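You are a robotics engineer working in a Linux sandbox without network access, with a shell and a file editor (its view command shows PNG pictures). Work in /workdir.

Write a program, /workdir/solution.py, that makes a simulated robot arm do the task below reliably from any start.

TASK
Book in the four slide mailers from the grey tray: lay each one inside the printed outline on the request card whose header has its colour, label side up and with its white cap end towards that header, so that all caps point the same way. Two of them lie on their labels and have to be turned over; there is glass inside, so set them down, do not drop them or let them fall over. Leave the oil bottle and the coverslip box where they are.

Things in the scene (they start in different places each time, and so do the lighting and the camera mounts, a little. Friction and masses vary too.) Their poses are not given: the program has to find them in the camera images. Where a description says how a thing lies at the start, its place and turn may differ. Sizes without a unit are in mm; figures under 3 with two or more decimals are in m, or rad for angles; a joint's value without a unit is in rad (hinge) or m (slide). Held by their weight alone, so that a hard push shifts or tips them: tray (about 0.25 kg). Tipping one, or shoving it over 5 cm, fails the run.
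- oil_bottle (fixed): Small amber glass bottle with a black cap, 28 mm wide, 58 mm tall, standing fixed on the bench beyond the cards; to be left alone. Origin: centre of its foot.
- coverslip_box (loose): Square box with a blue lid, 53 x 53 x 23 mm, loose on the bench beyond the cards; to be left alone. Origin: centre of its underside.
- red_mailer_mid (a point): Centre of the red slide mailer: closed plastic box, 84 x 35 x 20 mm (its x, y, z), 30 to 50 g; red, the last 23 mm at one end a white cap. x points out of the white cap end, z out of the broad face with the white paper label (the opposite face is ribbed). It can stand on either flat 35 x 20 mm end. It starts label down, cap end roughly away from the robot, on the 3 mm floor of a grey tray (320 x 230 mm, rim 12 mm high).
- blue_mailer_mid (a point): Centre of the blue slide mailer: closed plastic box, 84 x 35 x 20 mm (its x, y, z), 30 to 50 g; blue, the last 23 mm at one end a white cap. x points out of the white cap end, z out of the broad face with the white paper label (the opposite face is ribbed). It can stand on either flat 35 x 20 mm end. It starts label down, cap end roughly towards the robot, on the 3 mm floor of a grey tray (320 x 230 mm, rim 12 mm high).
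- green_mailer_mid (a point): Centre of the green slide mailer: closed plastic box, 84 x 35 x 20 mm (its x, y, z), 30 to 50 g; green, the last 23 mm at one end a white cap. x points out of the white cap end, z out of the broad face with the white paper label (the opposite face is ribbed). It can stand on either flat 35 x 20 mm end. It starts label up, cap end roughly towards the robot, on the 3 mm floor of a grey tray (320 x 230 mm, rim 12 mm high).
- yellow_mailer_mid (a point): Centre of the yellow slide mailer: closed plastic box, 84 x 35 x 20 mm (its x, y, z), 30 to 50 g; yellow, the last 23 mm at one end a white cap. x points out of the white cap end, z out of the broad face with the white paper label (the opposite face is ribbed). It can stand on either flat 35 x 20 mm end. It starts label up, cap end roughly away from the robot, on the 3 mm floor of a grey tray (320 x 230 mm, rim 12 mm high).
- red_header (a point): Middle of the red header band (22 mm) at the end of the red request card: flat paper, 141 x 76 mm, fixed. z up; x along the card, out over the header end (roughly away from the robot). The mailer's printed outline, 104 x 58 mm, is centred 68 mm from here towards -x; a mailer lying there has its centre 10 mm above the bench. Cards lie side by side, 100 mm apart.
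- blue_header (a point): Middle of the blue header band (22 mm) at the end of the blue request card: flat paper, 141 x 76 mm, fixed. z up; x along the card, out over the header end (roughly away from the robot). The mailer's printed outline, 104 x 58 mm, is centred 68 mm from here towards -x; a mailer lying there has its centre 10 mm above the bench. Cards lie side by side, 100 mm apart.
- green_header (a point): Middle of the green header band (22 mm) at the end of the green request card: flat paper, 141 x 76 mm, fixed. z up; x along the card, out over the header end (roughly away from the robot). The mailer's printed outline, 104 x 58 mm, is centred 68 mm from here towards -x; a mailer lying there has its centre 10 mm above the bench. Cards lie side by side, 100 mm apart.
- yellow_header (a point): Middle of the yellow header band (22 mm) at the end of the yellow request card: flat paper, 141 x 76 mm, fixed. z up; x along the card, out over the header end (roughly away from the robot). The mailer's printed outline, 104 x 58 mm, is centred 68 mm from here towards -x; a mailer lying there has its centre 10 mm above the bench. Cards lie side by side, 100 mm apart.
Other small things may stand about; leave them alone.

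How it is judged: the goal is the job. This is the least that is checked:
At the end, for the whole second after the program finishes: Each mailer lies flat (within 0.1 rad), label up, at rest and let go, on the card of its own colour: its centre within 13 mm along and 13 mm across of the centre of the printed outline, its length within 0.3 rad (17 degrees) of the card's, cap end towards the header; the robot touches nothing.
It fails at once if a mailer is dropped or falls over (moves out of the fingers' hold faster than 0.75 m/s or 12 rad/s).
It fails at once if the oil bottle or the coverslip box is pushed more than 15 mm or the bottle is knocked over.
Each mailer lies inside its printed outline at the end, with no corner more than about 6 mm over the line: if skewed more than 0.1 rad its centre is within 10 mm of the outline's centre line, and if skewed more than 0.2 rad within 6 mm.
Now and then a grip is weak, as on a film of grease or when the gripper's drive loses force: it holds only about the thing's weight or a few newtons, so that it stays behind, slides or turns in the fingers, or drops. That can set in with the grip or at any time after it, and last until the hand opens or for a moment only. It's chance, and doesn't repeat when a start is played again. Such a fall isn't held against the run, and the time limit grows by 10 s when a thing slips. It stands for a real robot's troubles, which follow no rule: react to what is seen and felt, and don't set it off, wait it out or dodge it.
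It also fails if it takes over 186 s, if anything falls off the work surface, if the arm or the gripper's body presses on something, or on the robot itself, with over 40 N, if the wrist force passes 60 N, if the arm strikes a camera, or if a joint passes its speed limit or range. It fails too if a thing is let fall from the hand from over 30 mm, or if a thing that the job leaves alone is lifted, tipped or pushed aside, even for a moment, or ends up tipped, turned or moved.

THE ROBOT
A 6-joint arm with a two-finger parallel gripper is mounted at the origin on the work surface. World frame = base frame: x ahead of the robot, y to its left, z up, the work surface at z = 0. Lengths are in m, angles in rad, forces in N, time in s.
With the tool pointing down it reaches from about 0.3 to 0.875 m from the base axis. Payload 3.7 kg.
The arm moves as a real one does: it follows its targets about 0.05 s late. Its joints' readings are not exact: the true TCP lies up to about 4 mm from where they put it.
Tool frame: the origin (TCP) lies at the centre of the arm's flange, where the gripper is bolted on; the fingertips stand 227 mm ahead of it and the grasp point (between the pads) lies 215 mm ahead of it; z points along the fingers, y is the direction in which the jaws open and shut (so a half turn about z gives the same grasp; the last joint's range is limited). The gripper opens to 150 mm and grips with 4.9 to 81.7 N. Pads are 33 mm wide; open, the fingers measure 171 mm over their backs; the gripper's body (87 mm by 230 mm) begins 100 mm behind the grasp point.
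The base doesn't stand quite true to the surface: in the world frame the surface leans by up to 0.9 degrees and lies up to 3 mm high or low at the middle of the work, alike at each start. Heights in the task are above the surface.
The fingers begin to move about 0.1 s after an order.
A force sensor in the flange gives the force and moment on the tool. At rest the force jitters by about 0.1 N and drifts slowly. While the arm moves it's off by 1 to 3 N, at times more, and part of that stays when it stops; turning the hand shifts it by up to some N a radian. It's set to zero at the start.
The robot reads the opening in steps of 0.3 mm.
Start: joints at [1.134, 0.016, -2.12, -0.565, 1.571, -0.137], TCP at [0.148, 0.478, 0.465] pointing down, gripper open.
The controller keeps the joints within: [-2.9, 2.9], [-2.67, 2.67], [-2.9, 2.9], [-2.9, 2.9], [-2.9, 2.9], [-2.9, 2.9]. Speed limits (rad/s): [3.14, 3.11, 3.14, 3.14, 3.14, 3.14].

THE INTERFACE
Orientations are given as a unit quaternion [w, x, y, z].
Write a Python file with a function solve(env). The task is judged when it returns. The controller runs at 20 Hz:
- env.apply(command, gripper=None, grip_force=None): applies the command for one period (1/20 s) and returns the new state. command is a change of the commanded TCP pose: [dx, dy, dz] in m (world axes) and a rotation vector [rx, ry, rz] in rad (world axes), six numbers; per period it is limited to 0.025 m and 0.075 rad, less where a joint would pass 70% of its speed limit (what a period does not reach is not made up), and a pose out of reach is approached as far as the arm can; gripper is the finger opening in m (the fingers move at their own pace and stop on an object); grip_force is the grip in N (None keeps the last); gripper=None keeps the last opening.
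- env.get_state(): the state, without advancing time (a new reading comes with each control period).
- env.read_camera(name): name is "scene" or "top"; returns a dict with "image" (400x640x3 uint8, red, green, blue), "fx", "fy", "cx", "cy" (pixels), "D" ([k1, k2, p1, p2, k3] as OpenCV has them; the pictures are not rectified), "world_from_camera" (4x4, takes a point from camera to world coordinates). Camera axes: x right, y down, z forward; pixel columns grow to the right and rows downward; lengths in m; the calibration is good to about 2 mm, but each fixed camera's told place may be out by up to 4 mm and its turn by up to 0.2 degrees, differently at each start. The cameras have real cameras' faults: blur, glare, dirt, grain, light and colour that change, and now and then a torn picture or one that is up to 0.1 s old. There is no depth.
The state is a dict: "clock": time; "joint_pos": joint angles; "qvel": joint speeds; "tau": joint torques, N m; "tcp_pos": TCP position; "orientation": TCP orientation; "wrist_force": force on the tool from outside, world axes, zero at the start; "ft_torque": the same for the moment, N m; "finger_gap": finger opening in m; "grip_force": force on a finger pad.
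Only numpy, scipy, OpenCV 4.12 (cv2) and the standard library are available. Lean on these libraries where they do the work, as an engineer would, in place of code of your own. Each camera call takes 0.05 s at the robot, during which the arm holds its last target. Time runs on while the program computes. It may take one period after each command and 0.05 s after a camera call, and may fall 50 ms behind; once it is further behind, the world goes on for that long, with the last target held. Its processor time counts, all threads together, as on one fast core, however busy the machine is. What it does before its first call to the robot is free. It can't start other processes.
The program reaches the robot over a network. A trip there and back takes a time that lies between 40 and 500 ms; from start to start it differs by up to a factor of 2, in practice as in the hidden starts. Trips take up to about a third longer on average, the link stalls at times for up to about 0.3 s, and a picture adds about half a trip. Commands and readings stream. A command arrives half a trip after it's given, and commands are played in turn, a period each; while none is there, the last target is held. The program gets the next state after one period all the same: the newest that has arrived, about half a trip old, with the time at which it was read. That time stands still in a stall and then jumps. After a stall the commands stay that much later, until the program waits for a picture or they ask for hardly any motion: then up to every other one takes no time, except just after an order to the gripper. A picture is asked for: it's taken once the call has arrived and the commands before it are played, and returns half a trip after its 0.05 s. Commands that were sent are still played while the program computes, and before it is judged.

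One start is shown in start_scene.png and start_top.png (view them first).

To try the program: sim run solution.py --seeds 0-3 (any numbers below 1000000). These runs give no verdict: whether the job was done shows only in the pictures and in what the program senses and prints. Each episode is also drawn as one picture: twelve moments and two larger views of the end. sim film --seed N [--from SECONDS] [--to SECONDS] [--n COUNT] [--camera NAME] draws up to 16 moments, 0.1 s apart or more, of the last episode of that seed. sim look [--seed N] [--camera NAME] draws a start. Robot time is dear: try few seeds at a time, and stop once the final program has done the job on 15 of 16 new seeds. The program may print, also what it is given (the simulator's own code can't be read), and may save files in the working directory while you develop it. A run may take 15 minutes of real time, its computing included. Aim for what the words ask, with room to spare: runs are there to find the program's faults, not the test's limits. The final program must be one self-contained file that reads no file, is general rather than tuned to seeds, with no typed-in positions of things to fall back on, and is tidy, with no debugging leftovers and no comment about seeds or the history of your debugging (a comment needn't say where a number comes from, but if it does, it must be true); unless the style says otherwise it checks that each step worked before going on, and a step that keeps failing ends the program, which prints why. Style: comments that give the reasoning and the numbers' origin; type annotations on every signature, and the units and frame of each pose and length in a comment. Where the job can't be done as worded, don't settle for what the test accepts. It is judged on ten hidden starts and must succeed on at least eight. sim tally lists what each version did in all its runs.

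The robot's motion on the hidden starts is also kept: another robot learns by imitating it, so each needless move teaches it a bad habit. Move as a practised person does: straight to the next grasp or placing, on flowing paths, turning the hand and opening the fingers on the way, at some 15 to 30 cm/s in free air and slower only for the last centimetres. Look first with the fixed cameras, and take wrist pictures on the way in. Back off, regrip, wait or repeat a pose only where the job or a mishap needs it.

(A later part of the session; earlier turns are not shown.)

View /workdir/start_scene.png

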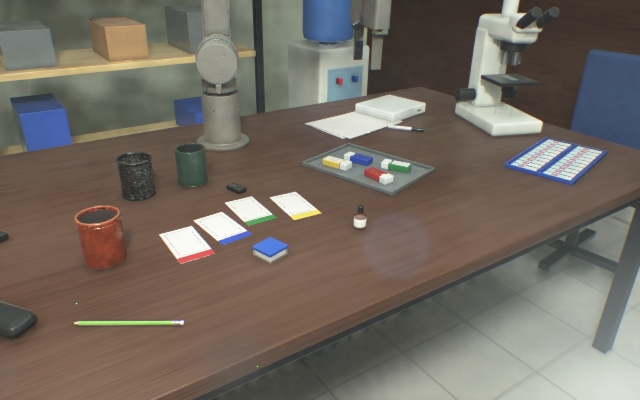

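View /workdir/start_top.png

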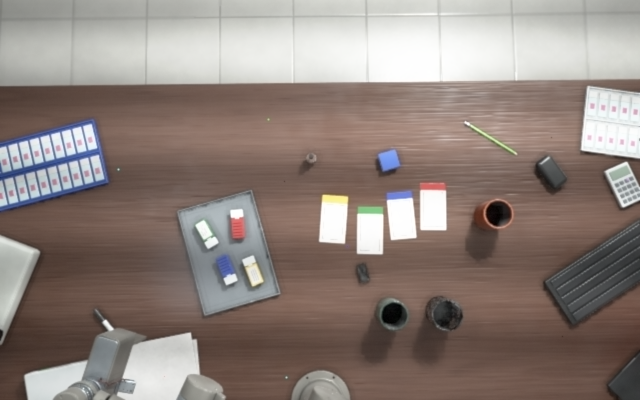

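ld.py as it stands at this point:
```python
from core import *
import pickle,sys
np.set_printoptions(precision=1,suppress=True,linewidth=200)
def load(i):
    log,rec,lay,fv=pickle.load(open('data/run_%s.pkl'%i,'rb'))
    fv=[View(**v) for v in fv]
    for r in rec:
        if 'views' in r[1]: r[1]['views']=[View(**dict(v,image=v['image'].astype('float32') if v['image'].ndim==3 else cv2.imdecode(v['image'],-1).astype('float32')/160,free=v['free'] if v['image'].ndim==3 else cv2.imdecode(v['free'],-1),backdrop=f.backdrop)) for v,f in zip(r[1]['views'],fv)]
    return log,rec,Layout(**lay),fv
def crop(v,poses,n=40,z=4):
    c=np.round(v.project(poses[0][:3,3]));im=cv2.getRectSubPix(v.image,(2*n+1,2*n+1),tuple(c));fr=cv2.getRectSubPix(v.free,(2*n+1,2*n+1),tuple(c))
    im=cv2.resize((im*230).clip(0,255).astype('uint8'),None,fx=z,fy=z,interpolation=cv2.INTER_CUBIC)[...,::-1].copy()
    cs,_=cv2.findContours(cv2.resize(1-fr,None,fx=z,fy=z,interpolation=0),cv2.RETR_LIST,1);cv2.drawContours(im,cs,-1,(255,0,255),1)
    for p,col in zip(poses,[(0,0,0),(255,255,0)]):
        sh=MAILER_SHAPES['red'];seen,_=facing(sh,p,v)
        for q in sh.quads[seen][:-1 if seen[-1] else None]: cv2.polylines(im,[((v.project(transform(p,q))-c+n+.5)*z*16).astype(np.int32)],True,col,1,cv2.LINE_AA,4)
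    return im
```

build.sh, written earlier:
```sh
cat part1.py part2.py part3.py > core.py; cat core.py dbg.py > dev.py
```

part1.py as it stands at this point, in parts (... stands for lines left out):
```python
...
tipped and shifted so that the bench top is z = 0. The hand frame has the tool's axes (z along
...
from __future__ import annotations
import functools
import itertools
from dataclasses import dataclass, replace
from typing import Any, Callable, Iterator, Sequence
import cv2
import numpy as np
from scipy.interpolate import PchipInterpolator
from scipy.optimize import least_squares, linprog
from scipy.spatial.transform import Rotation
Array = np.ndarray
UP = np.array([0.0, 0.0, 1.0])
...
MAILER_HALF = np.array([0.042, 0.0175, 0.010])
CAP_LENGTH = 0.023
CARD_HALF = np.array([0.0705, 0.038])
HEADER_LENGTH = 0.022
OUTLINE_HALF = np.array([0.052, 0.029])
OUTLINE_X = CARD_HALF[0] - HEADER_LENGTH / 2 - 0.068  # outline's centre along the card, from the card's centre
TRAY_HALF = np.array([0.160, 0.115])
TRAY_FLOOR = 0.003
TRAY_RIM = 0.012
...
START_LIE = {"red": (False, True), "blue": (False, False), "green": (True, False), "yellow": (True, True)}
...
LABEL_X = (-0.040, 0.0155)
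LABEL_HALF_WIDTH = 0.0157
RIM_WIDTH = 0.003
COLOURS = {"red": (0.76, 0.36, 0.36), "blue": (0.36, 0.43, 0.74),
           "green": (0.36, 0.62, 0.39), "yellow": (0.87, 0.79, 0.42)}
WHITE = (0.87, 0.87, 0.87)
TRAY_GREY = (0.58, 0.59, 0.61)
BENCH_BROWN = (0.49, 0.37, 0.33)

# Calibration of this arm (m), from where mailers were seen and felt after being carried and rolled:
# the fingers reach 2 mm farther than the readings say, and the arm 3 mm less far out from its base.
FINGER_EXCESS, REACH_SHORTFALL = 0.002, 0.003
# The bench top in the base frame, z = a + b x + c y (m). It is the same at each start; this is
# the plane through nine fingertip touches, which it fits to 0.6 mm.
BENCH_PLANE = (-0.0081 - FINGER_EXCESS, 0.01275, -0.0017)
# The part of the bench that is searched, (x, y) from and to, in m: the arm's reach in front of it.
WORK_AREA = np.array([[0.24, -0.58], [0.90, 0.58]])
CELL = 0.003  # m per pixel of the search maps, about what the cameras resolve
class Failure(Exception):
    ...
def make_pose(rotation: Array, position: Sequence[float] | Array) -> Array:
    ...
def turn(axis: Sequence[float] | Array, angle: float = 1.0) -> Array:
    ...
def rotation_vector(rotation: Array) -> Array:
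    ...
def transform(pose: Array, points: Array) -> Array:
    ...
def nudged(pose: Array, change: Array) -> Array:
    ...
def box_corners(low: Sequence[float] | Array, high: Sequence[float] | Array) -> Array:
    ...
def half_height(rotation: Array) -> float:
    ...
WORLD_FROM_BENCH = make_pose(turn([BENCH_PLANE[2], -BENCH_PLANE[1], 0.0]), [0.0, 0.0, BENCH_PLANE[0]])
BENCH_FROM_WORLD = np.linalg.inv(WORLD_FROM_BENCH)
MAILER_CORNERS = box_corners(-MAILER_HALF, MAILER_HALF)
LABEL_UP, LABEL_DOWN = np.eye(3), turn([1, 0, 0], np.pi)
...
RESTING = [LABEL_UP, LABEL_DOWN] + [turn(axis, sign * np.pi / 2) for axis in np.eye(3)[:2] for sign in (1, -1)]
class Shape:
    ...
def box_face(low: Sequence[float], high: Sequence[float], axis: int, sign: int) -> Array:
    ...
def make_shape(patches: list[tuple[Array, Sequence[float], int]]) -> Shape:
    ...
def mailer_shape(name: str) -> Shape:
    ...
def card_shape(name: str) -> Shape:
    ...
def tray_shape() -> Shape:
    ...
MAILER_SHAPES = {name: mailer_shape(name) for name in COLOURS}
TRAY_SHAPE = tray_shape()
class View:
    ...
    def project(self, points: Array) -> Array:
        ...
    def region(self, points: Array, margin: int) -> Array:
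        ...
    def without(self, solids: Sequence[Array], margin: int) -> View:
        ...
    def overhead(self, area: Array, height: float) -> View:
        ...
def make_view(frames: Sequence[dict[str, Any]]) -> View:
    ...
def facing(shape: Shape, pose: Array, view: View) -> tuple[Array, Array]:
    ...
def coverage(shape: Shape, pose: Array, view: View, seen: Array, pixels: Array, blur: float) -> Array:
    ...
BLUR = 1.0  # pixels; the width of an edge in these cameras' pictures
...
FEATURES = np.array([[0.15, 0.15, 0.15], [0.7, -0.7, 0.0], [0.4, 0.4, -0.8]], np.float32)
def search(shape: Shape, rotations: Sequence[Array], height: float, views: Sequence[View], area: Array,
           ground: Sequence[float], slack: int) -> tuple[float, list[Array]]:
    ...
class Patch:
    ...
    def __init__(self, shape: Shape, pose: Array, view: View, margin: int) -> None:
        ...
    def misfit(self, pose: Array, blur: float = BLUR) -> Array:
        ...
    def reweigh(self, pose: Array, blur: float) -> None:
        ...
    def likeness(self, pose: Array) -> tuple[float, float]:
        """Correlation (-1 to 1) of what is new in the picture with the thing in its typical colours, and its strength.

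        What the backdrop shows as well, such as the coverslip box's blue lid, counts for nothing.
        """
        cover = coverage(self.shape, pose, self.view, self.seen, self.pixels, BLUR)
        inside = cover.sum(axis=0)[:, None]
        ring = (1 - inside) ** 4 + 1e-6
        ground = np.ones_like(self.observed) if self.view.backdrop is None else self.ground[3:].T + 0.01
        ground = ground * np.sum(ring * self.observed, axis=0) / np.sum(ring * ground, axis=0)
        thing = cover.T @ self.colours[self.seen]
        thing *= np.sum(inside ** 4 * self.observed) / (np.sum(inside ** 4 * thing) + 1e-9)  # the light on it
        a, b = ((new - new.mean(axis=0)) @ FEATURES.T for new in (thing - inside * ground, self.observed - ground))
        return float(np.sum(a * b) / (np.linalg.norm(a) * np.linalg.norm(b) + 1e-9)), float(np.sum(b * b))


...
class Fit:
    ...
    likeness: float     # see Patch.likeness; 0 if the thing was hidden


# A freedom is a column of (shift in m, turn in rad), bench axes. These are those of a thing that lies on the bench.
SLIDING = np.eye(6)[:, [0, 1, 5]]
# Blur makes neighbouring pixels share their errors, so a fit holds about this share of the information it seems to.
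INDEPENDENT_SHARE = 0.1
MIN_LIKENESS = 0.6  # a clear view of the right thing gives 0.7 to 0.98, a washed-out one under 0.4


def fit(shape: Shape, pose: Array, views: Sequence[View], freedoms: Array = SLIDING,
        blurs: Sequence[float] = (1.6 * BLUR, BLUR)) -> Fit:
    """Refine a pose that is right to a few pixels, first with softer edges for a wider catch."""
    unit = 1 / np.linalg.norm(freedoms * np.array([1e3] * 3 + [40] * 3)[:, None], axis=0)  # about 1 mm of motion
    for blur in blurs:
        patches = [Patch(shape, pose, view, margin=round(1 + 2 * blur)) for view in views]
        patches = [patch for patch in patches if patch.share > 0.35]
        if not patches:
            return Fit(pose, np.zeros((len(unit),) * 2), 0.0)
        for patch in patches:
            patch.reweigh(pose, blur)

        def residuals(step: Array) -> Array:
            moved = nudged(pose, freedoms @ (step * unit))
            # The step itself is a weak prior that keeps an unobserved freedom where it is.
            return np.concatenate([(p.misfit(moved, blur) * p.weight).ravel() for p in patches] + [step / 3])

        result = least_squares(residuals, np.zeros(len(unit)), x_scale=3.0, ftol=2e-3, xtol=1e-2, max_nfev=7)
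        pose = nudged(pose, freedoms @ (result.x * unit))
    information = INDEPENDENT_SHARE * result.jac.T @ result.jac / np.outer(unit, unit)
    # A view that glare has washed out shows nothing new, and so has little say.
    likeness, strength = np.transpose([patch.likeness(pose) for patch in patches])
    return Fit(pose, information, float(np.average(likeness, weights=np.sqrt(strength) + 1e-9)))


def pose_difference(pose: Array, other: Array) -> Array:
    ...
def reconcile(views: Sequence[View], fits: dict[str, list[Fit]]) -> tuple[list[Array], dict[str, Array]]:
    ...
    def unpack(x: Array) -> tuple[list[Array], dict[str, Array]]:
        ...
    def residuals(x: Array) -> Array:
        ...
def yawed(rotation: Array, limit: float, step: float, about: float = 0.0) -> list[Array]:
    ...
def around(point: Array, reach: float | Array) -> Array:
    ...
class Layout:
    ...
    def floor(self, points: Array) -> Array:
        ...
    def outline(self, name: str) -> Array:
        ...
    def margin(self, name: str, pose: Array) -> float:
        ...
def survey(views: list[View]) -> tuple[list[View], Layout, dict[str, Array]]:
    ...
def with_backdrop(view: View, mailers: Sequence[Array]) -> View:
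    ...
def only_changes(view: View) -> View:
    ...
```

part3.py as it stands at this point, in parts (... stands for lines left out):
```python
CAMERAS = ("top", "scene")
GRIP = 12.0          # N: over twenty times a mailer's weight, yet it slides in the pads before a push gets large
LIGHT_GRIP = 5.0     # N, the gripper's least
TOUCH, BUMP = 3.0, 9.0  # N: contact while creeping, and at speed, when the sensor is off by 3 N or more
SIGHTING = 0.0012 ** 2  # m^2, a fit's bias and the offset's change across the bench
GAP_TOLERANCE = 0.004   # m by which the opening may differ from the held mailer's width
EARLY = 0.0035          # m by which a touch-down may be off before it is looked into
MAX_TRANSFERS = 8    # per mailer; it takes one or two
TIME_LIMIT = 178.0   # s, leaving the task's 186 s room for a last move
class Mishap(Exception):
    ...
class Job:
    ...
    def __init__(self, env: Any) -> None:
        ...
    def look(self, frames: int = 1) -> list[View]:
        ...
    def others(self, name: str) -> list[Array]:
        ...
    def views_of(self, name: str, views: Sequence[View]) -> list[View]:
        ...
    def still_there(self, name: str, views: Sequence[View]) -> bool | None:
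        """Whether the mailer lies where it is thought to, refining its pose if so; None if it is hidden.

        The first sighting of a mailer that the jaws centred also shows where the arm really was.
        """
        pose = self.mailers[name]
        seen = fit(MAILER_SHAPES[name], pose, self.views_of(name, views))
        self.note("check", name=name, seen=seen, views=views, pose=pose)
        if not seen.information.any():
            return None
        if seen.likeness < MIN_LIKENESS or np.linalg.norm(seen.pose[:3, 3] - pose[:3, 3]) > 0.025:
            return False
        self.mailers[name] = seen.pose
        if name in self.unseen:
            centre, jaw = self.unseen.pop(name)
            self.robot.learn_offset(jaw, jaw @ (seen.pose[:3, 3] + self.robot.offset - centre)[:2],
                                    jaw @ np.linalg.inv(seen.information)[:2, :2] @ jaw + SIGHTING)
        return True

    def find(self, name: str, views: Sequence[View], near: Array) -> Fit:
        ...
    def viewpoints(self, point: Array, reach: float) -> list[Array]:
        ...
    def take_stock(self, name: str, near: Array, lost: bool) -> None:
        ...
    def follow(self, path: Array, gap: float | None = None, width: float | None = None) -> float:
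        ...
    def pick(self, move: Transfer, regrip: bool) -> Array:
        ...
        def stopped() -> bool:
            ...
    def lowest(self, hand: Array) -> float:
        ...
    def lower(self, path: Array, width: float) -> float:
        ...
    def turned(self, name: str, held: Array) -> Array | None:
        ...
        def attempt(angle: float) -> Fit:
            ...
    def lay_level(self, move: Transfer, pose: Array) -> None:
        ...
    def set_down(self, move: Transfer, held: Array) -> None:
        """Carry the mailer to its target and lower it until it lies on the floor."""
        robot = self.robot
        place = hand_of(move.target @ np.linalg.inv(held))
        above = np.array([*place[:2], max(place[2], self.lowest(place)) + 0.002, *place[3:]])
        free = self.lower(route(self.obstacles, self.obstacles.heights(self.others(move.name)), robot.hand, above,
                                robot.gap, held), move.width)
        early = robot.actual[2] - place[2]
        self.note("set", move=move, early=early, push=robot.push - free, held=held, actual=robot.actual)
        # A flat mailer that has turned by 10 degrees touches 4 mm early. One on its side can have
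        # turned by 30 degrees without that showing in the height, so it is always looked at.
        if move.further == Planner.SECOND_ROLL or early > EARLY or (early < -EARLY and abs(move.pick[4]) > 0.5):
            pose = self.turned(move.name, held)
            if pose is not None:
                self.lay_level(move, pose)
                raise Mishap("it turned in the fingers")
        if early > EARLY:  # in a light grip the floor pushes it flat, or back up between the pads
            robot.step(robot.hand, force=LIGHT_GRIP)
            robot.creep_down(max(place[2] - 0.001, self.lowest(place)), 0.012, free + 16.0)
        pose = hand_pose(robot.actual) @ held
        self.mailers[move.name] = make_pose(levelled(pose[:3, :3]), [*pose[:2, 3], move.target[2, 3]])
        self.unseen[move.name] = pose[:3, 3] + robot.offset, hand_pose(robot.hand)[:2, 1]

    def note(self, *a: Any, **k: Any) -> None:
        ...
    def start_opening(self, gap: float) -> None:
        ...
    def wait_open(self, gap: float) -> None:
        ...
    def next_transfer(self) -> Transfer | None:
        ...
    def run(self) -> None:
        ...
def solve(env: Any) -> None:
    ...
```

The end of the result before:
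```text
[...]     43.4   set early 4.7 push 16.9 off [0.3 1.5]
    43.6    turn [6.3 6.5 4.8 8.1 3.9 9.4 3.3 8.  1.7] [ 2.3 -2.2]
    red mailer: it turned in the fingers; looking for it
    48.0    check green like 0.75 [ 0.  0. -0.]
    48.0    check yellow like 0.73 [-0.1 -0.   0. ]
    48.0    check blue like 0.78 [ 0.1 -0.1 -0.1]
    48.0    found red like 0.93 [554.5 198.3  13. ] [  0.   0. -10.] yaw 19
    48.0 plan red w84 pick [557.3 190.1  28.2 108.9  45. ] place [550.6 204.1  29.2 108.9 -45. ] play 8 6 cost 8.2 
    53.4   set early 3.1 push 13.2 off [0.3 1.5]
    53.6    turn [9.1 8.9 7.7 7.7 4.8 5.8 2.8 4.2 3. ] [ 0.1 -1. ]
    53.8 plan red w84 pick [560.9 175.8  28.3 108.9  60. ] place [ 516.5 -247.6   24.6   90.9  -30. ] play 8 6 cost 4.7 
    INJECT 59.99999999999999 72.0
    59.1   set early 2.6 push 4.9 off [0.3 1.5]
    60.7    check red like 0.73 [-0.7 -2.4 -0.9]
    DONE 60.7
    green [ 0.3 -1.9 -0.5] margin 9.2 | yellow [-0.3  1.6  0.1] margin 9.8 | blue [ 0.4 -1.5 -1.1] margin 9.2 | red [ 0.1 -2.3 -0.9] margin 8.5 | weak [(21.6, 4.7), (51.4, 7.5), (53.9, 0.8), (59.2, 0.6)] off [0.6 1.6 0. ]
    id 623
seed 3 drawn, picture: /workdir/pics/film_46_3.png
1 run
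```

```bash
cd /workdir; sim run dev.py --seeds 5-8 | grep -v -e 'check' -e drawn -e printed
```

```text
seed 5: ran (45.78 s, 2.52 s of it while the program computed)
  peaks (forces smoothed over 0.04 s; joint_speed as a share of its limit): {'wrist_N': 19.39, 'joint_speed': 0.53}
    0.0 plan yellow w35 pick [464.7 336.6  20.   10.1   0. ] place [ 548.9 -257.4   17.    -2.3    0. ] play 12 6 cost 5.3 
    8.3   set early -0.1 push 4.0 off [0. 0.]
    8.3 plan red w84 pick [477.7 251.   28.2  82.6  45. ] place [480.7 274.6  29.2  82.6 -45. ] play 12 6 cost 9.5 
    14.1   set early 2.8 push 21.7 off [0.1 2.7]
    14.3    turn [4.9 3.8 4.3 3.9 3.5 3.5 4.  2.3 4.3] [ 0.4 -1.6]
    14.5 plan red w84 pick [476.9 243.3  28.2  82.7  45. ] place [ 500.6 -138.9   26.2   94.3  -45. ] play 12 6 cost 4.7 
    19.7   set early -0.8 push 4.7 off [0.1 2.7]
    19.8 plan green w84 pick [600.  371.8  20.  107.9   0. ] place [ 498.  -353.3   17.   -90.9    0. ] play 12 6 cost 9.1 
    27.4   set early -0.1 push 8.0 off [0.9 2.7]
    27.5 plan blue w84 pick [609.7 275.3  28.2 -84.2  45. ] place [612.1 251.6  29.2 -84.2 -45. ] play 8 6 cost 10.4 
    34.4   set early -3.5 push 4.6 off [1.7 2.6]
    34.7    turn [7.7 6.1 7.8 6.6 7.6 6.1 2.5 5.2 1.9] [2.5 0.6]
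    34.8 plan blue w84 pick [609.4 283.4  28.2 -84.2  45. ] place [568.  -48.9  26.2  83.  -45. ] play 8 6 cost 5.4 
    40.6   set early 4.1 push 5.9 off [1.7 2.6]
    40.9    turn [6.7 6.6 4.7 5.7 3.1 2.9 2.3 2.  1.5] [-0.  -0.7]
    DONE 44.3
    red [-0.5 -0.1 -1.5] margin 9.0 | blue [ 0.3 -0.7 -0.1] margin 9.6 | green [-1.4 -5.4 -1.6] margin 4.9 | yellow [-1.5 -3.2 -1.1] margin 7.5 | weak [(37.0, 10.8), (41.1, 5.0)] off [1.8 2.6 0. ]
    id 543
seed 6: ran (43.41 s, 2.6 s of it while the program computed)
  peaks (forces smoothed over 0.04 s; joint_speed as a share of its limit): {'wrist_N': 14.98, 'joint_speed': 0.52}
    0.0 plan yellow w84 pick [590.7 274.9  20.   98.9   0. ] place [ 524.2 -349.3   17.    87.1    0. ] play 12 6 cost 6.6 
    9.0   set early 0.3 push 6.6 off [0. 0.]
    9.0 plan green w35 pick [478.1 205.1  20.   20.6   0. ] place [ 489.6 -145.6   17.  -174.4    0. ] play 12 6 cost 8.9 
    16.6   set early -0.1 push 8.6 off [-1.2  0.1]
    16.6 plan red w84 pick [595.9 192.2  28.2 -56.9  45. ] place [608.9 172.3  29.2 -56.9 -45. ] play 10 6 cost 9.2 
    22.8   set early 0.7 push 5.4 off [-1.2  0.6]
    23.1    turn [9.2 8.5 9.1 6.4 8.6 5.3 1.  5.1 2.2] [-0.1 -1.3]
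    23.2 plan red w84 pick [592.7 198.7  28.2 -56.9  45. ] place [ 537.2 -259.8   26.2  -89.6  -45. ] play 9 6 cost 4.5 
    28.7   set early 2.6 push 4.2 off [-1.2  0.6]
    28.7 plan blue w84 pick [493.1 118.3  28.2 -76.1 -45. ] place [459.8 200.7  29.2 -68.2  45. ] play 9 6 cost 9.0 
    34.2   set early 1.8 push 3.7 off [-0.6  0.6]
    34.5    turn [8.8 8.  8.6 6.6 7.4 1.6 5.3 1.  3.1] [-1.6 -0. ]
    34.6 plan blue w84 pick [472.4 171.5  28.2 -68.1 -45. ] place [497.4 -57.3  26.2  89.2  45. ] play 8 6 cost 4.9 
    40.3   set early 1.9 push 4.4 off [-0.6  0.6]
    DONE 41.9
    red [-1.5 -2.8 -0.8] margin 8.1 | blue [-2.   0.5 -0.9] margin 7.8 | green [-3.  -1.  -1.5] margin 6.5 | yellow [ 1.7 -0.4 -1.1] margin 8.0 | weak [(23.3, 0.4), (34.8, 0.6), (40.5, 1.1)] off [-0.3  0.7  0. ]
    id 533
seed 7: ran (41.14 s, 2.06 s of it while the program computed)
  peaks (forces smoothed over 0.04 s; joint_speed as a share of its limit): {'wrist_N': 11.34, 'joint_speed': 0.53}
    0.0 plan yellow w35 pick [573.6 102.6  20.  -28.5   0. ] place [ 527.1 -143.3   17.    -7.3    0. ] play 12 6 cost 5.8 
    7.9   set early -0.0 push 8.2 off [0. 0.]
    7.9 plan green w84 pick [459.2 158.5  20.  -95.2   0. ] place [ 549.8 -351.7   17.    85.3    0. ] play 12 6 cost 8.2 
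    15.0   set early 0.4 push 3.1 off [0.1 0.5]
    15.0 plan red w84 pick [600.3 179.1  28.2  58.5 -45. ] place [598.8 124.8  29.2 103.2  45. ] play 9 6 cost 11.6 
    21.4   set early 1.0 push 6.2 off [0.4 0.5]
    21.7    turn [9.3 9.2 8.4 8.6 6.3 0.8 4.7 1.3 4.2] [ 1.3 -0.2]
    21.8 plan red w84 pick [592.7 155.9  28.2 103.2 -45. ] place [541.8 -61.   26.2  90.1  45. ] play 8 6 cost 4.1 
    26.5   set early 2.3 push 5.1 off [0.4 0.5]
    26.5 plan blue w84 pick [506.8 243.9  28.2  57.  -45. ] place [463.2 214.   29.2 -66.9  45. ] play 8 6 cost 9.2 
    33.1   set early 3.1 push 7.4 off [-0.1  0.5]
    33.3    turn [8.9 7.8 8.5 6.5 7.4 1.8 5.9 1.9 3.8] [0.9 1. ]
    33.5 plan blue w84 pick [475.8 184.8  28.2 -66.9 -45. ] place [ 530.4 -243.3   26.2  -90.    45. ] play 8 6 cost 4.5 
    38.0   set early 3.1 push 6.6 off [-0.1  0.5]
    DONE 39.6
    red [ 0.7 -0.4 -1.1] margin 9.0 | blue [-0.1  1.3 -0.4] margin 9.8 | green [ 0.2  1.6 -0.6] margin 9.5 | yellow [-1.4 -0.4 -0.8] margin 8.4 | weak [] off [-0.2  0.5  0. ]
    id 532
seed 8: ran (50.53 s, 7.97 s of it while the program computed)
  peaks (forces smoothed over 0.04 s; joint_speed as a share of its limit): {'wrist_N': 10.94, 'joint_speed': 0.51}
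    0.0 plan yellow w35 pick [682.6  95.9  20.   10.    0. ] place [ 540.2 -255.7   17.     2.6    0. ] play 11 6 cost 6.2 
    9.0   set early 0.1 push 6.0 off [0. 0.]
    9.0 plan green w84 pick [540.6 108.   20.   76.    0. ] place [ 519.1 -153.7   17.   -92.2    0. ] play 12 6 cost 8.4 
    15.6   set early 0.0 push 3.5 off [-0.1  2. ]
    15.6 plan red w84 pick [512.1 180.   28.2 -77.6 -45. ] place [506.9 203.3  29.2 -77.6  45. ] play 12 6 cost 9.5 
    20.8   set early 3.1 push 11.4 off [0.5 2. ]
    21.0    turn [8.3 8.6 7.9 1.6 6.6 1.9 5.  1.7 4.1] [ 1.7 -1. ]
    21.2 plan red w84 pick [513.5 173.6  28.3 -77.6 -60. ] place [ 489.6 -346.4   24.6  -94.8   30. ] play 8 6 cost 5.0 
    26.8   set early 2.3 push 3.4 off [0.5 2. ]
    26.8 plan blue w84 pick [ 668.1  189.4   28.2 -106.6  -45. ] place [660.1 171.1  29.2 -76.7  45. ] play 8 6 cost 10.1 
    32.8   set early 4.0 push 11.1 off [0.8 2. ]
    33.0    turn [8.4 8.7 7.7 0.9 6.2 1.1 4.5 0.2 3. ] [ 1.4 -1.6]
    35.0 plan blue w84 pick [668.1 140.1  28.2 -76.7 -45. ] place [517.  -62.5  26.2  89.3  45. ] play 8 6 cost 5.3 
    41.2   set early 2.0 push 3.2 off [0.8 2. ]
    42.7    found blue like 0.57 [517.9 -56.2  10. ] [ 0.  0. 10.] yaw -3
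    48.1    found blue like 0.70 [518.5 -56.3  10. ] [ 0.  0. 10.] yaw -2
    DONE 48.1
    red [-0.3 -0.8 -0.4] margin 9.6 | green [-0.6 -2.   0.7] margin 8.9 | yellow [ 0.4 -2.4  0. ] margin 9.1 | blue [ 1.5 -1.4 -1.1] margin 8.2 | weak [(21.3, 0.9), (33.2, 4.7)] off [0.8 2.  0. ]
    id 594
4 run
```

```bash
cd /workdir; cat > cal.py <<'E'
from ld import *
runs=[load(i) for i in sys.argv[1:]]
def true(st,x):
    F=make_pose(Rotation.from_quat(st['orientation'],scalar_first=True).as_matrix(),st['tcp_pos'])
    q=st['joint_pos'];pit=q[1]-q[2]+q[3];Rz=turn(UP,q[0]);ax5=Rz@turn([0,1,0],pit)@UP;ax4=Rz[:,1]
    P=F@make_pose(np.eye(3),(.215+1e-3*x[0])*UP)
    P[:3,3]+=1e-3*x[3]*np.cross(ax5,P[:3,2])+1e-3*x[4]*np.cross(ax4,P[:3,2])
    P=BENCH_FROM_WORLD@P;P[2,3]+=1e-3*(x[0]-1e3*FINGER_EXCESS)
    h=hand_of(P);r=h[:2]/np.linalg.norm(h[:2]);h[:2]+=1e-3*(x[1]*r+x[2]*np.array([-r[1],r[0]]));return h
def st(log,t): return [l[2] for l in log if l[2]['clock']<=t][-1]
def res(x,show=False):
    out=list(x[:7]/PRI)
    for k,(log,rec,lay,fv) in enumerate(runs):
        e=np.r_[x[7+2*k:9+2*k],0]*1e-3;out+=list(e[:2]/.003);M={n:nudged(p,np.r_[e+[0,x[5]*1e-3*(p[2,2]<0),0],0,0,0]) for n,p in rec[0][2].items()}
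        for j,(tag,d,ms,hand,gap,off,t) in enumerate(rec):
            if tag in('grip','set'): s=d.setdefault('st',None) or st(log,t);d['st']=s;a=true(s,x)
            if tag=='grip': held=held_pose(a,M[d['name']]);
            if tag=='set':
                n=d['move']['name'];p=hand_pose(a)@held;dz=p[2,3]-d['move']['target'][2,3];M[n]=make_pose(levelled(p[:3,:3]),[*p[:2,3],d['move']['target'][2,3]])
                if d['push']>3 and abs(a[4])>.1:
                    out.append(dz/.001)
                    if show: print('   z%.1f'%(dz*1e3),end='')
            if tag in('check','turn'):
                p=d['pose'] if tag=='turn' else d['seen']['pose']
                if (d['likes'][0]/10 if tag=='turn' else d['seen']['likeness'])>.62:
                    r=(p[:3,3]+e-M[d['name']][:3,3])[:2]+[x[6]*1e-3*(tag=='check'),0];out+=list(r/.0012)
                    if show: print(' ',tag[0],r*1e3,end='')
        if show: print(' e',e[:2]*1e3)
    return np.array(out)
for PRI in ([4,4,.01,.01,.01,.01,.01],[4,4,2,2,2,2,2]):
    o=least_squares(res,np.zeros(7+2*len(runs)),loss='soft_l1',ftol=1e-4);print('cost %.1f'%o.cost,o.x[:7],np.sqrt(np.diag(np.linalg.inv(o.jac.T@o.jac)))[:7]);res(o.x,True)
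E
python3 cal.py 496 419 589 558 525 543 533 532 594
cat > v3.py <<'E'
from ld import *
log,rec,lay,fv=load(sys.argv[1]);S=[r for r in rec if r[0] in sys.argv[2].split(',')][-6:]
cv2.imwrite('data/m.png',np.vstack([np.hstack([crop(r[1]['views'][c],[r[1]['seen']['pose'] if 'seen' in r[1] else r[1]['pose']]) for r in S]) for c in (0,1)]))
for r in S: print(r[0],r[1]['name'],r[3]*[1e3,1e3,1e3,57,57],r[1].get('seen',{}).get('likeness'))
E
python3 v3.py 594 check,found
```

View /workdir/data/m.png

```text
cost 57.3 [ 1. -3. -0.  0.  0.  0.  0.] [0.1 0.5 0.  0.  0.  0.  0. ]
  c [1.5 0.1]  c [-0.7  0.2]   z-0.6  t [0.4 0.2]   z-0.4  c [0.1 0.1]   z1.2  t [ 1.  -0.8]   z-1.7  c [-1.4 -0.9] e [1.6 0.7]
  c [ 3.3 -0.7]  c [-0.3 -0.6]   z2.0  t [0.4 0.6]   z-0.2  c [ 0.1 -1.6]   z-0.0  t [-0.3  3. ]   z-0.7  c [-0.2 -1.3] e [3.  2.5]
  c [-0.2  0. ]   z2.8  t [ 0.7 -0.2]   z0.0  c [0.1 1.5]  c [0.9 1.5]   z0.9  t [-0.3 -0.3]   z-0.6  c [-1.5  1.7] e [-3.3  0.1]
  c [0.5 2.1]  c [0.8 0.4]   z0.6  t [ 0.3 -1.1]   z-0.2  c [-1.   0.1]  t [-0.1 -0.2]   z4.5  c [-1.1  0.1] e [-2.9  0.4]
  c [-0.9 -0.4]   z1.2  t [ 1. -0.]   z-2.7  c [-0.7 -0.3]  c [-0.2  3.6]   z1.4  t [1.1 1.1]   z-1.2  c [-1.3 -1.6] e [-0.8  0.8]
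  c [-2.8  1.2]   z0.2   z-2.5  c [0.4 0.2]  c [-1.3 -2.3]   z-2.8  t [2.4 3.8]   z1.4  t [-0.4  0.7]  c [-1.1  0.4] e [1.4 4.2]
  c [ 1.2 -0.8]  c [-0.7  0.6]   z-0.3  t [0.8 0.8]   z0.5  c [-0.2 -0.8]   z0.5  t [-0.2 -0.1]   z-0.3  c [-0.2  0.7] e [-0.1  1.4]
  c [-2.4 -0.3]  c [-1.2  0.4]   z-0.3  t [0.4 0.7]   z0.2  c [-0. -1.]   z2.3  t [ 0.8 -0.1]   z1.1  c [-0.4 -0.5] e [-0.8  0.1]
  c [-0.9  1. ]  c [-0.4  1. ]   z0.8  t [ 1.1 -0.1]   z1.0  c [-1.2 -0.1]   z2.0  t [ 0.5 -0.4]   z0.4 e [0.2 3.3]
cost 50.8 [ 1.  -2.6 -1.5  0.3 -0.   0.5  0.2] [0.3 0.6 0.8 0.3 0.5 0.5 0.6]
  c [2.1 0. ]  c [-0.1 -0.1]   z0.0  t [-0.2  0.3]   z-0.5  c [0.1 0.4]   z1.3  t [ 0.6 -1.1]   z-2.2  c [-0.7 -0.8] e [ 1.8 -0.6]
  c [ 4.1 -0.8]  c [ 0.1 -0.7]   z2.3  t [-0.7  0.2]   z-0.2  c [ 0.6 -1.3]   z0.5  t [-1.2  2.9]   z-1.0  c [ 0.6 -1.6] e [3.2 1.2]
  c [0.6 0. ]   z2.4  t [ 0.2 -0.1]   z0.5  c [0.5 1.3]  c [0.9 1.5]   z0.6  t [-1.  -0.4]   z-0.6  c [-0.7  1.9] e [-3.  -1.2]
  c [1.3 2.3]  c [1.  0.4]   z0.4  t [-0.1 -1.3]   z-0.6  c [-0.5  0.3]  t [-0.4 -0.2]   z4.6  c [-1.1  0.4] e [-2.6 -0.9]
  c [-0.1 -0.4]   z0.9  t [0.8 0.1]   z-2.3  c [-0.8 -0.4]  c [0.1 3.6]   z1.4  t [0.3 1.1]   z-1.1  c [-0.7 -1.3] e [-0.7 -0.5]
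  c [-1.4  1. ]   z0.1   z-2.4  c [0.6 0.5]  c [-0.8 -2.5]   z-2.2  t [1.4 3.8]   z1.0  t [-0.6  0.5]  c [-1.2  0.2] e [1.4 2.9]
  c [ 2.2 -0.6]  c [-0.7  0.3]   z0.1  t [0.2 0.5]   z0.4  c [ 0.5 -0.7]   z0.0  t [-0.6 -0.4]   z0.0  c [-0.   0.3] e [ 0.4 -0.1]
  c [-1.8 -0.3]  c [-0.6  0.1]   z0.1  t [-0.3  0.7]   z0.2  c [-0.1 -0.7]   z1.9  t [ 0.3 -0.4]   z0.7  c [ 0.1 -0.2] e [-0.6 -1.1]
  c [-0.   0.9]  c [-0.1  0.5]   z0.2  t [ 0.6 -0.1]   z1.0  c [-0.4  0. ]   z1.7  t [ 0.1 -0.4]   z0.8 e [0.4 2. ]
check yellow [540.6 108.   20.   75.6   0. ] 0.64441326311627
check green [512.1 180.   28.2 -77.2 -44.8] 0.6877790224090659
check red [ 668.1  189.4   28.2 -106.1  -44.8] 0.6877205205411212
check blue [ 516.9 -122.8  130.    88.8   44.9] 0.5635048354094536
found blue [ 516.9 -122.8  130.    88.8   44.9] 0.5657393140046134
found blue [ 516.9 -182.8  130.    88.8   44.9] 0.6958214512683556
```

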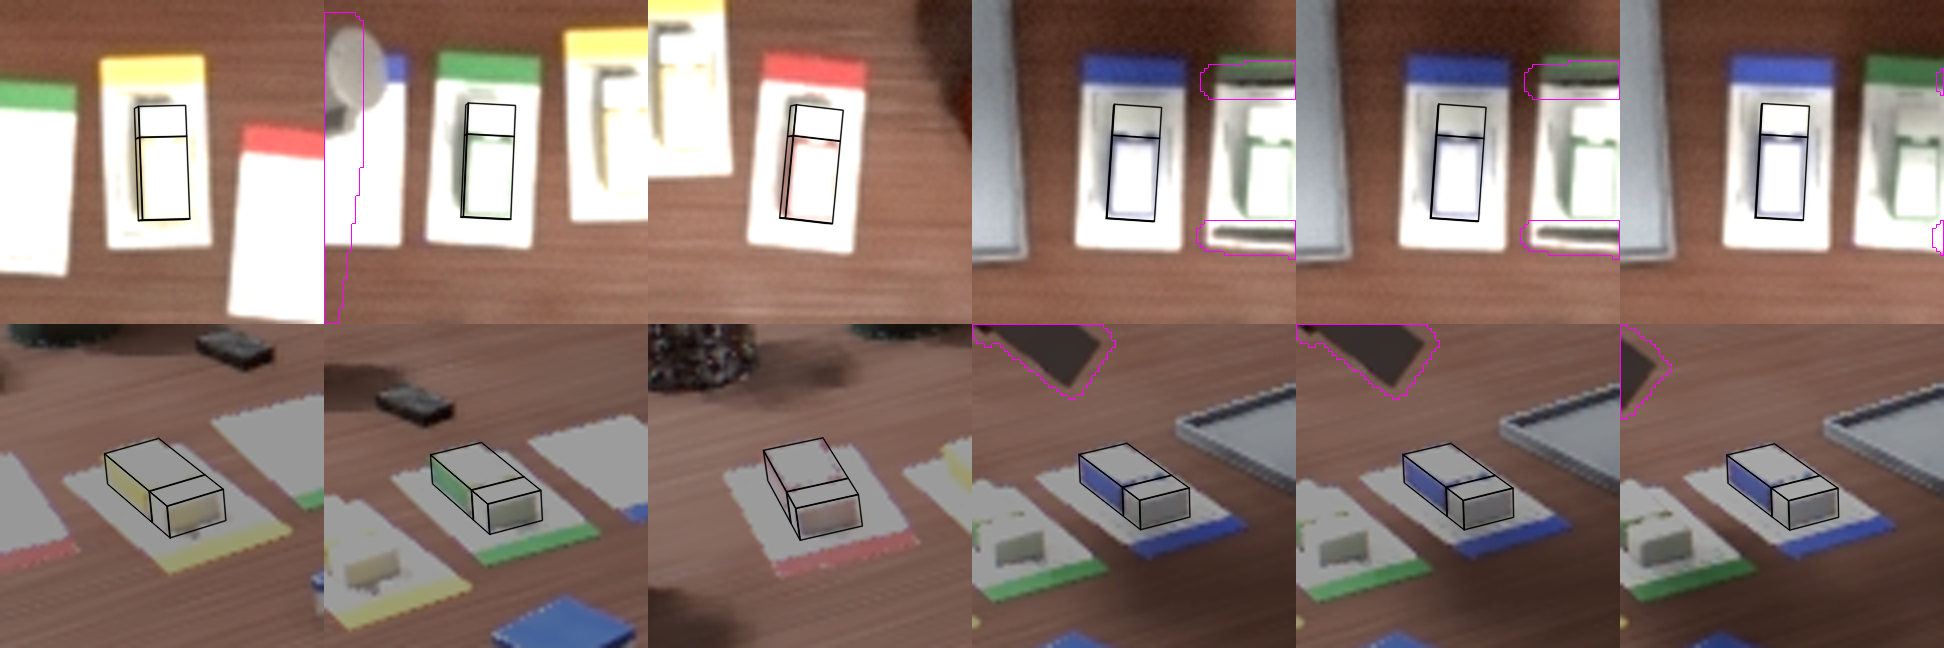

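```bash
cd /workdir; python3 - <<'E'
def rep(a,b):
    global s
    assert a in s,a
    s=s.replace(a,b)
s=open('part1.py').read()
rep("reach 2 mm farther","reach 1 mm farther");rep("= 0.002, 0.003","= 0.001, 0.003")
rep('''        return float(np.sum(a * b) / (np.linalg.norm(a) * np.linalg.norm(b) + 1e-9)), float(np.sum(b * b))''',
'''        size = float(np.linalg.norm(b))
        return float(np.sum(a * b) / (np.linalg.norm(a) * size + 1e-9)), size / (float(self.observed.mean()) + 0.01)''')
rep("weights=np.sqrt(strength) + 1e-9","weights=strength + 1e-9")
rep("# a clear view of the right thing gives 0.7 to 0.98, a washed-out one under 0.4","# a clear view of the right thing gives 0.65 to 0.98, an empty card 0.2 at most")
open('part1.py','w').write(s)
s=open('part3.py').read()
rep('''        pose = self.mailers[name]
        seen = fit(MAILER_SHAPES[name], pose, self.views_of(name, views))
''','''        pose, views = self.mailers[name], self.views_of(name, views)
        seen = fit(MAILER_SHAPES[name], pose, views)
''')
rep('''        if seen.likeness < MIN_LIKENESS or np.linalg.norm(seen.pose[:3, 3] - pose[:3, 3]) > 0.025:
            return False
''','''        if seen.likeness < 0.4 or np.linalg.norm(seen.pose[:3, 3] - pose[:3, 3]) > 0.025:
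            return False
        if seen.likeness < 0.7:  # white on white in a hard shadow, or else it lies another way round
            for change in (LABEL_DOWN, turn(UP, np.pi), *RESTING[2:4]):
                other = seen.pose @ make_pose(change, np.zeros(3))
                other[2, 3] += half_height(other[:3, :3]) - half_height(pose[:3, :3])
                if fit(MAILER_SHAPES[name], other, views, blurs=(BLUR,)).likeness > seen.likeness + 0.05:
                    return False
''')
rep("        if early > EARLY:  # in a light","        if early > EARLY and move.further != Planner.SECOND_ROLL:  # in a light")
open('part3.py','w').write(s)
E
cat > fault_put.py <<'E'

# test only: leave mailers in odd places and forget where
_sd=Job.set_down;_nt=Job.next_transfer;_K=[0]
def _fnt(self):
    m=_nt(self)
    if m and SPEC.get(_K[0]+1,('',))[0]=='end':
        pose=self.mailers[m.name];pick,lean=min(((p,l) for p,l in grasps(pose,1,np.pi/4) if posture(p) and np.cos(p[3])*p[4]<0),key=lambda g:travel_time(self.robot.hand,g[0]))
        m=replace(m,pick=pick,width=.035,pick_play=.008)
    return m
def _fsd(self,move,held):
    _K[0]+=1;sp=SPEC.get(_K[0]);r=self.robot
    if not sp: return _sd(self,move,held)
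    print('INJECT',sp,move.name)
    if sp[0]=='stay':
        r.step(r.hand,move.width+.012);r.step(r.hand);r.step(r.hand);return _sd(self,move,held)
    pose=hand_pose(r.hand)@held;R=turn(UP,sp[3])@levelled(pose[:3,:3]);z=0
    if sp[0]=='end':
        h=r.hand.copy();h[4]-=np.sign(h[4])*np.pi/2;h[3]=np.pi/2;R=(hand_pose(h)@held)[:3,:3];p=transform(self.layout.tray,np.array([sp[1],sp[2],0]));z=self.layout.floor(p)
    if sp[0]=='rim': p=transform(self.layout.tray,np.array([sp[1],sp[2],0]));z=.012
    if sp[0]=='on': p=transform(self.mailers[sp[4]],np.array([sp[1],sp[2],0]));z=self.mailers[sp[4]][2,3]+.01
    if sp[0]=='bench': p=np.array([sp[1],sp[2],0])
    place=hand_of(make_pose(R,[p[0],p[1],z+half_height(R)])@np.linalg.inv(held))
    f=self.follow(route(self.obstacles,self.obstacles.heights(self.others(move.name)),r.hand,place+[0,0,.003,0,0],r.gap,held,rises=(.08,)))
    r.step(r.hand,force=5);r.creep_down(place[2]-(.008 if z>.005 else .002),.01,f+(8 if z>.005 else 3));print('  left at',p*1e3,R[2]*10,np.degrees(np.arctan2(R[1,0],R[0,0])));raise Mishap('injected')
Job.set_down=_fsd;Job.next_transfer=_fnt
E
sh build.sh; (cat dev.py fault_put.py; echo 'SPEC={1:("stay",),2:("rim",0,-.135,1.3),4:("on",-.01,.035,1.2,"yellow"),6:("bench",.43,.07,1.5)}') > f1.py;  (cat dev.py fault_put.py; echo 'SPEC={2:("bench",.66,0.12,-1.0),4:("end",0,0,0),6:("rim",0,-.125,.6)}') > f2.py; sim run f1.py --seeds 9; sim run f2.py --seeds 10
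```

```text
seed 9: stopped at 44.38 s: the force at the wrist passed 60 N (44.38 s, 5.21 s of it while the program computed)
  peaks (forces smoothed over 0.04 s; joint_speed as a share of its limit): {'wrist_N': 68.7, 'joint_speed': 0.59}
  printed:
    0.0 plan yellow w35 pick [586.3 292.1  20.   -1.6   0. ] place [ 519.2 -247.9   17.     6.7    0. ] play 12 6 cost 4.7 
    INJECT ('stay',) yellow
    yellow mailer: it slipped from the fingers; looking for it
    7.7    check red like 0.81 [ 0.6 -0.5  0.7]
    7.7    check blue like 0.76 [-0.6 -0.4 -0.5]
    7.7    check green like 0.78 [ 0.3 -0.1 -0.3]
    7.7    found yellow like 0.80 [585.7 286.7  13. ] [ 0.  0. 10.] yaw -3
    7.7 plan yellow w35 pick [585.7 286.7  20.   -3.1   0. ] place [ 519.2 -247.9   17.     6.7    0. ] play 12 6 cost 3.4 
    INJECT ('rim', 0, -0.135, 1.3) yellow
      left at [491.5 111.8   0. ] [-0. -0. 10.] 71.39463322580472
    yellow mailer: injected; looking for it
    16.0    check red like 0.79 [ 1.3  1.1 -1.3]
    16.0    check blue like 0.79 [ 0.1 -0.2  0.3]
    16.0    check green like 0.81 [-0.6  1.  -2.3]
    16.0    found yellow like 0.84 [493.3 104.3  17.4] [1.6 0.3 9.9] yaw 72
    16.0 plan green w84 pick [447.4 312.2  20.   84.    0. ] place [ 501.3 -354.3   17.   -85.5    0. ] play 12 6 cost 11.0 
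    22.3   set early 0.1 push 7.9 off [0. 0.]
    22.3 plan red w84 pick [423.8 229.1  28.2 -87.8 -45. ] place [428.4 266.5  29.2 -59.8  45. ] play 12 6 cost 13.6 
    26.1    check green like 0.82 [ 2.  -2.8 -0.7]
    INJECT ('on', -0.01, 0.035, 1.2, 'yellow') red
      left at [456.9 105.5  17. ] [  0.   0. -10.] 70.95687353822863
    red mailer: injected; looking for it
    31.8    check blue like 0.77 [ 0.5 -0.1  0. ]
    31.8    check green like 0.86 [ 1.2  0.1 -0.6]
    31.8    check yellow like 0.74 [ 1.4 -0.9 -5.8]
    31.8    found red like 0.87 [454.2 104.6  17.1] [ 1.5 -0.4 -9.9] yaw 70
    31.8 plan blue w84 pick [580.8 207.7  28.2  66.4 -45. ] place [569.5 252.7  29.2 -67.5  45. ] play 9 6 cost 12.6 
    39.8   set early -4.1 push 0.6 off [-1.5 -0.1]
    40.1    turn [6.6 6.1 6.4 2.9 5.9 3.7 4.4 3.9 2.6] [ 0.9 -1.5]
    40.3 plan blue w84 pick [581.7 223.7  28.2 -67.5 -45. ] place [ 554.1 -140.5   26.2  -96.    45. ] play 9 6 cost 5.8 
    INJECT ('bench', 0.43, 0.07, 1.5) blue
    blue [ 22.2 386.7  22.3] margin -inf | green [ 3.8 -3.4 -1.3] margin 6.1 | yellow [-24.5 351.3  59.2] margin -inf | red [-127.   148.5   -9.2] margin -inf | weak [(5.1, 1.0), (12.6, 5.2), (28.2, 4.7)] off [-1.5 -0.1  0. ]
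    id 506
seed 9 drawn, picture: /workdir/pics/film_51_9.png
1 run
seed 10: ran (78.59 s, 7.11 s of it while the program computed)
  peaks (forces smoothed over 0.04 s; joint_speed as a share of its limit): {'wrist_N': 14.64, 'joint_speed': 0.63}
  printed:
    0.0 plan yellow w35 pick [569.5 211.7  20.   -4.7   0. ] place [ 511.1 -144.6   17.    -4.     0. ] play 12 6 cost 3.8 
    8.0   set early -0.1 push 11.9 off [0. 0.]
    8.0 plan green w84 pick [435.1 254.7  20.   71.9   0. ] place [ 509.1 -349.9   17.   -88.7    0. ] play 12 6 cost 8.7 
    10.9    check yellow like 0.77 [-1.2  2.4 -0.8]
    INJECT ('bench', 0.66, 0.12, -1.0) green
      left at [660. 120.   0.] [-0.  0. 10.] 104.60971891993303
    green mailer: injected; looking for it
    15.9    check red like 0.53 [ 2.4 -1.1 -1.3]
    15.9    check blue like 0.75 [-0.2  0.  -0.7]
    15.9    check yellow like 0.80 [-0.4  0.5 -0. ]
    15.9    found red like 0.73 [457.  316.7  13. ] [ 0.  0. 10.] yaw -20
    15.9    found green like 0.91 [662.9 119.4  17.2] [1.  1.6 9.8] yaw 103
    15.9 plan red w35 pick [457.  316.7  20.  -20.1   0. ] place [ 498.2 -248.9   17.    -2.3    0. ] play 9 6 cost 4.0 
    23.1   set early -0.2 push 9.2 off [-0.1 -2. ]
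    23.2 plan blue w84 pick [599.5 302.4  28.2  63.4 -45. ] place [588.9 308.2  29.2 -63.7  45. ] play 12 6 cost 10.6 
    26.6    check red like 0.29 [-2.9 -0.3  1.7]
    INJECT ('end', 0, 0, 0) blue
      left at [522.2 282.5   0. ] [-10.   0.  -0.] -89.99999999999164
    blue mailer: injected; looking for it
    31.6    check yellow like 0.77 [ 0.3 -0.4  0.3]
    31.6    check red like 0.37 [-2.9 -0.5  1.5]
    31.6    check green like 0.91 [ 0.1 -0.2  0.2]
    31.6    found red like 0.89 [ 495.4 -249.3   10. ] [  0.   0. -10.] yaw -1
    31.6    found blue like 0.83 [529.6 281.5  45. ] [-10.   0.   0.] yaw 87
    31.6 plan red w84 pick [ 495.3 -258.    25.2   89.2   45. ] place [ 495.6 -234.1   26.2   89.2  -45. ] play 12 6 cost 9.1 
    38.5   set early 2.1 push 3.4 off [-0.1 -2. ]
    38.8    turn [8.  7.3 6.9 6.8 2.8 5.9 2.1 4.7 2. ] [2.7 0.6]
    38.9 plan red w84 pick [ 496.  -265.4   25.2   89.2   45. ] place [ 498.5 -241.3   26.2   87.7  -45. ] play 12 6 cost 4.4 
    INJECT ('rim', 0, -0.125, 0.6) red
      left at [482.8 163.8   0. ] [ 0. 10. -0.] 33.612547562305934
    red mailer: injected; looking for it
    46.8    check yellow like 0.78 [-0.6  0.1  0.2]
    46.8    check green like 0.88 [-0.1 -0.1  0.3]
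    46.8    check blue like 0.85 [-0.2 -0.3 -8.4]
    46.8    found red like 0.82 [485.5 161.4  26.9] [ 1.7  9.7 -1.4] yaw 32
    46.8 plan blue w35 pick [532.4 295.6  45.   78.2 -60. ] place [513.8 -40.1  24.6   2.2  30. ] play 12 6 cost 21.4 
    53.7   set early 2.8 push 3.2 off [-0.1 -2. ]
    53.7 plan red w84 pick [494.8 147.1  32.2 -57.2 -53.1] place [ 498.5 -241.3   26.1  -92.3   45. ] play 7 6 cost 20.4 TIGHT
    58.4    check blue like 0.83 [ 2.8 -0.7 -0.3]
    61.5   set early 0.6 push 3.7 off [-0.4 -1.6]
    61.5 plan green w84 pick [664.1 119.3  24.1  14.2  -9.1] place [ 509.1 -349.9   17.   -88.7    0. ] play 4 6 cost 26.8 TIGHT
    66.7    check red like 0.85 [ 2.9  1.6 12.1]
    69.7   set early 3.8 push 12.3 off [-2.7 -1.6]
    69.9    turn [0. 0. 0. 0. 0. 0. 0. 0. 0.] [0. 0.]
    70.7 plan red w35 pick [ 501.3 -247.7   17.  -170.1    0. ] place [ 498.2 -248.9   17.   177.7    0. ] play 8 6 cost 2.0 
    73.3    check green like 0.82 [1.2 2.2 0.6]
    74.9   set early -0.0 push 9.1 off [-3.3 -1.6]
    76.8    check red like 0.75 [ 0.   1.1 -0.7]
    DONE 76.8
    yellow [-0.8  2.5 -0.3] margin 8.8 | green [1.4 2.  0.6] margin 8.3 | blue [ 3.7 -0.9 -0.4] margin 6.2 | red [ 0.   1.2 -0.7] margin 9.8 | weak [(13.0, 4.7), (23.3, 2.7), (29.6, 4.9), (39.0, 1.3), (43.6, 4.9), (53.8, 3.9), (69.9, 4.7)] off [-3.3 -2.   0. ]
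    id 522
seed 10 drawn, picture: /workdir/pics/film_52_10.png
1 run
```

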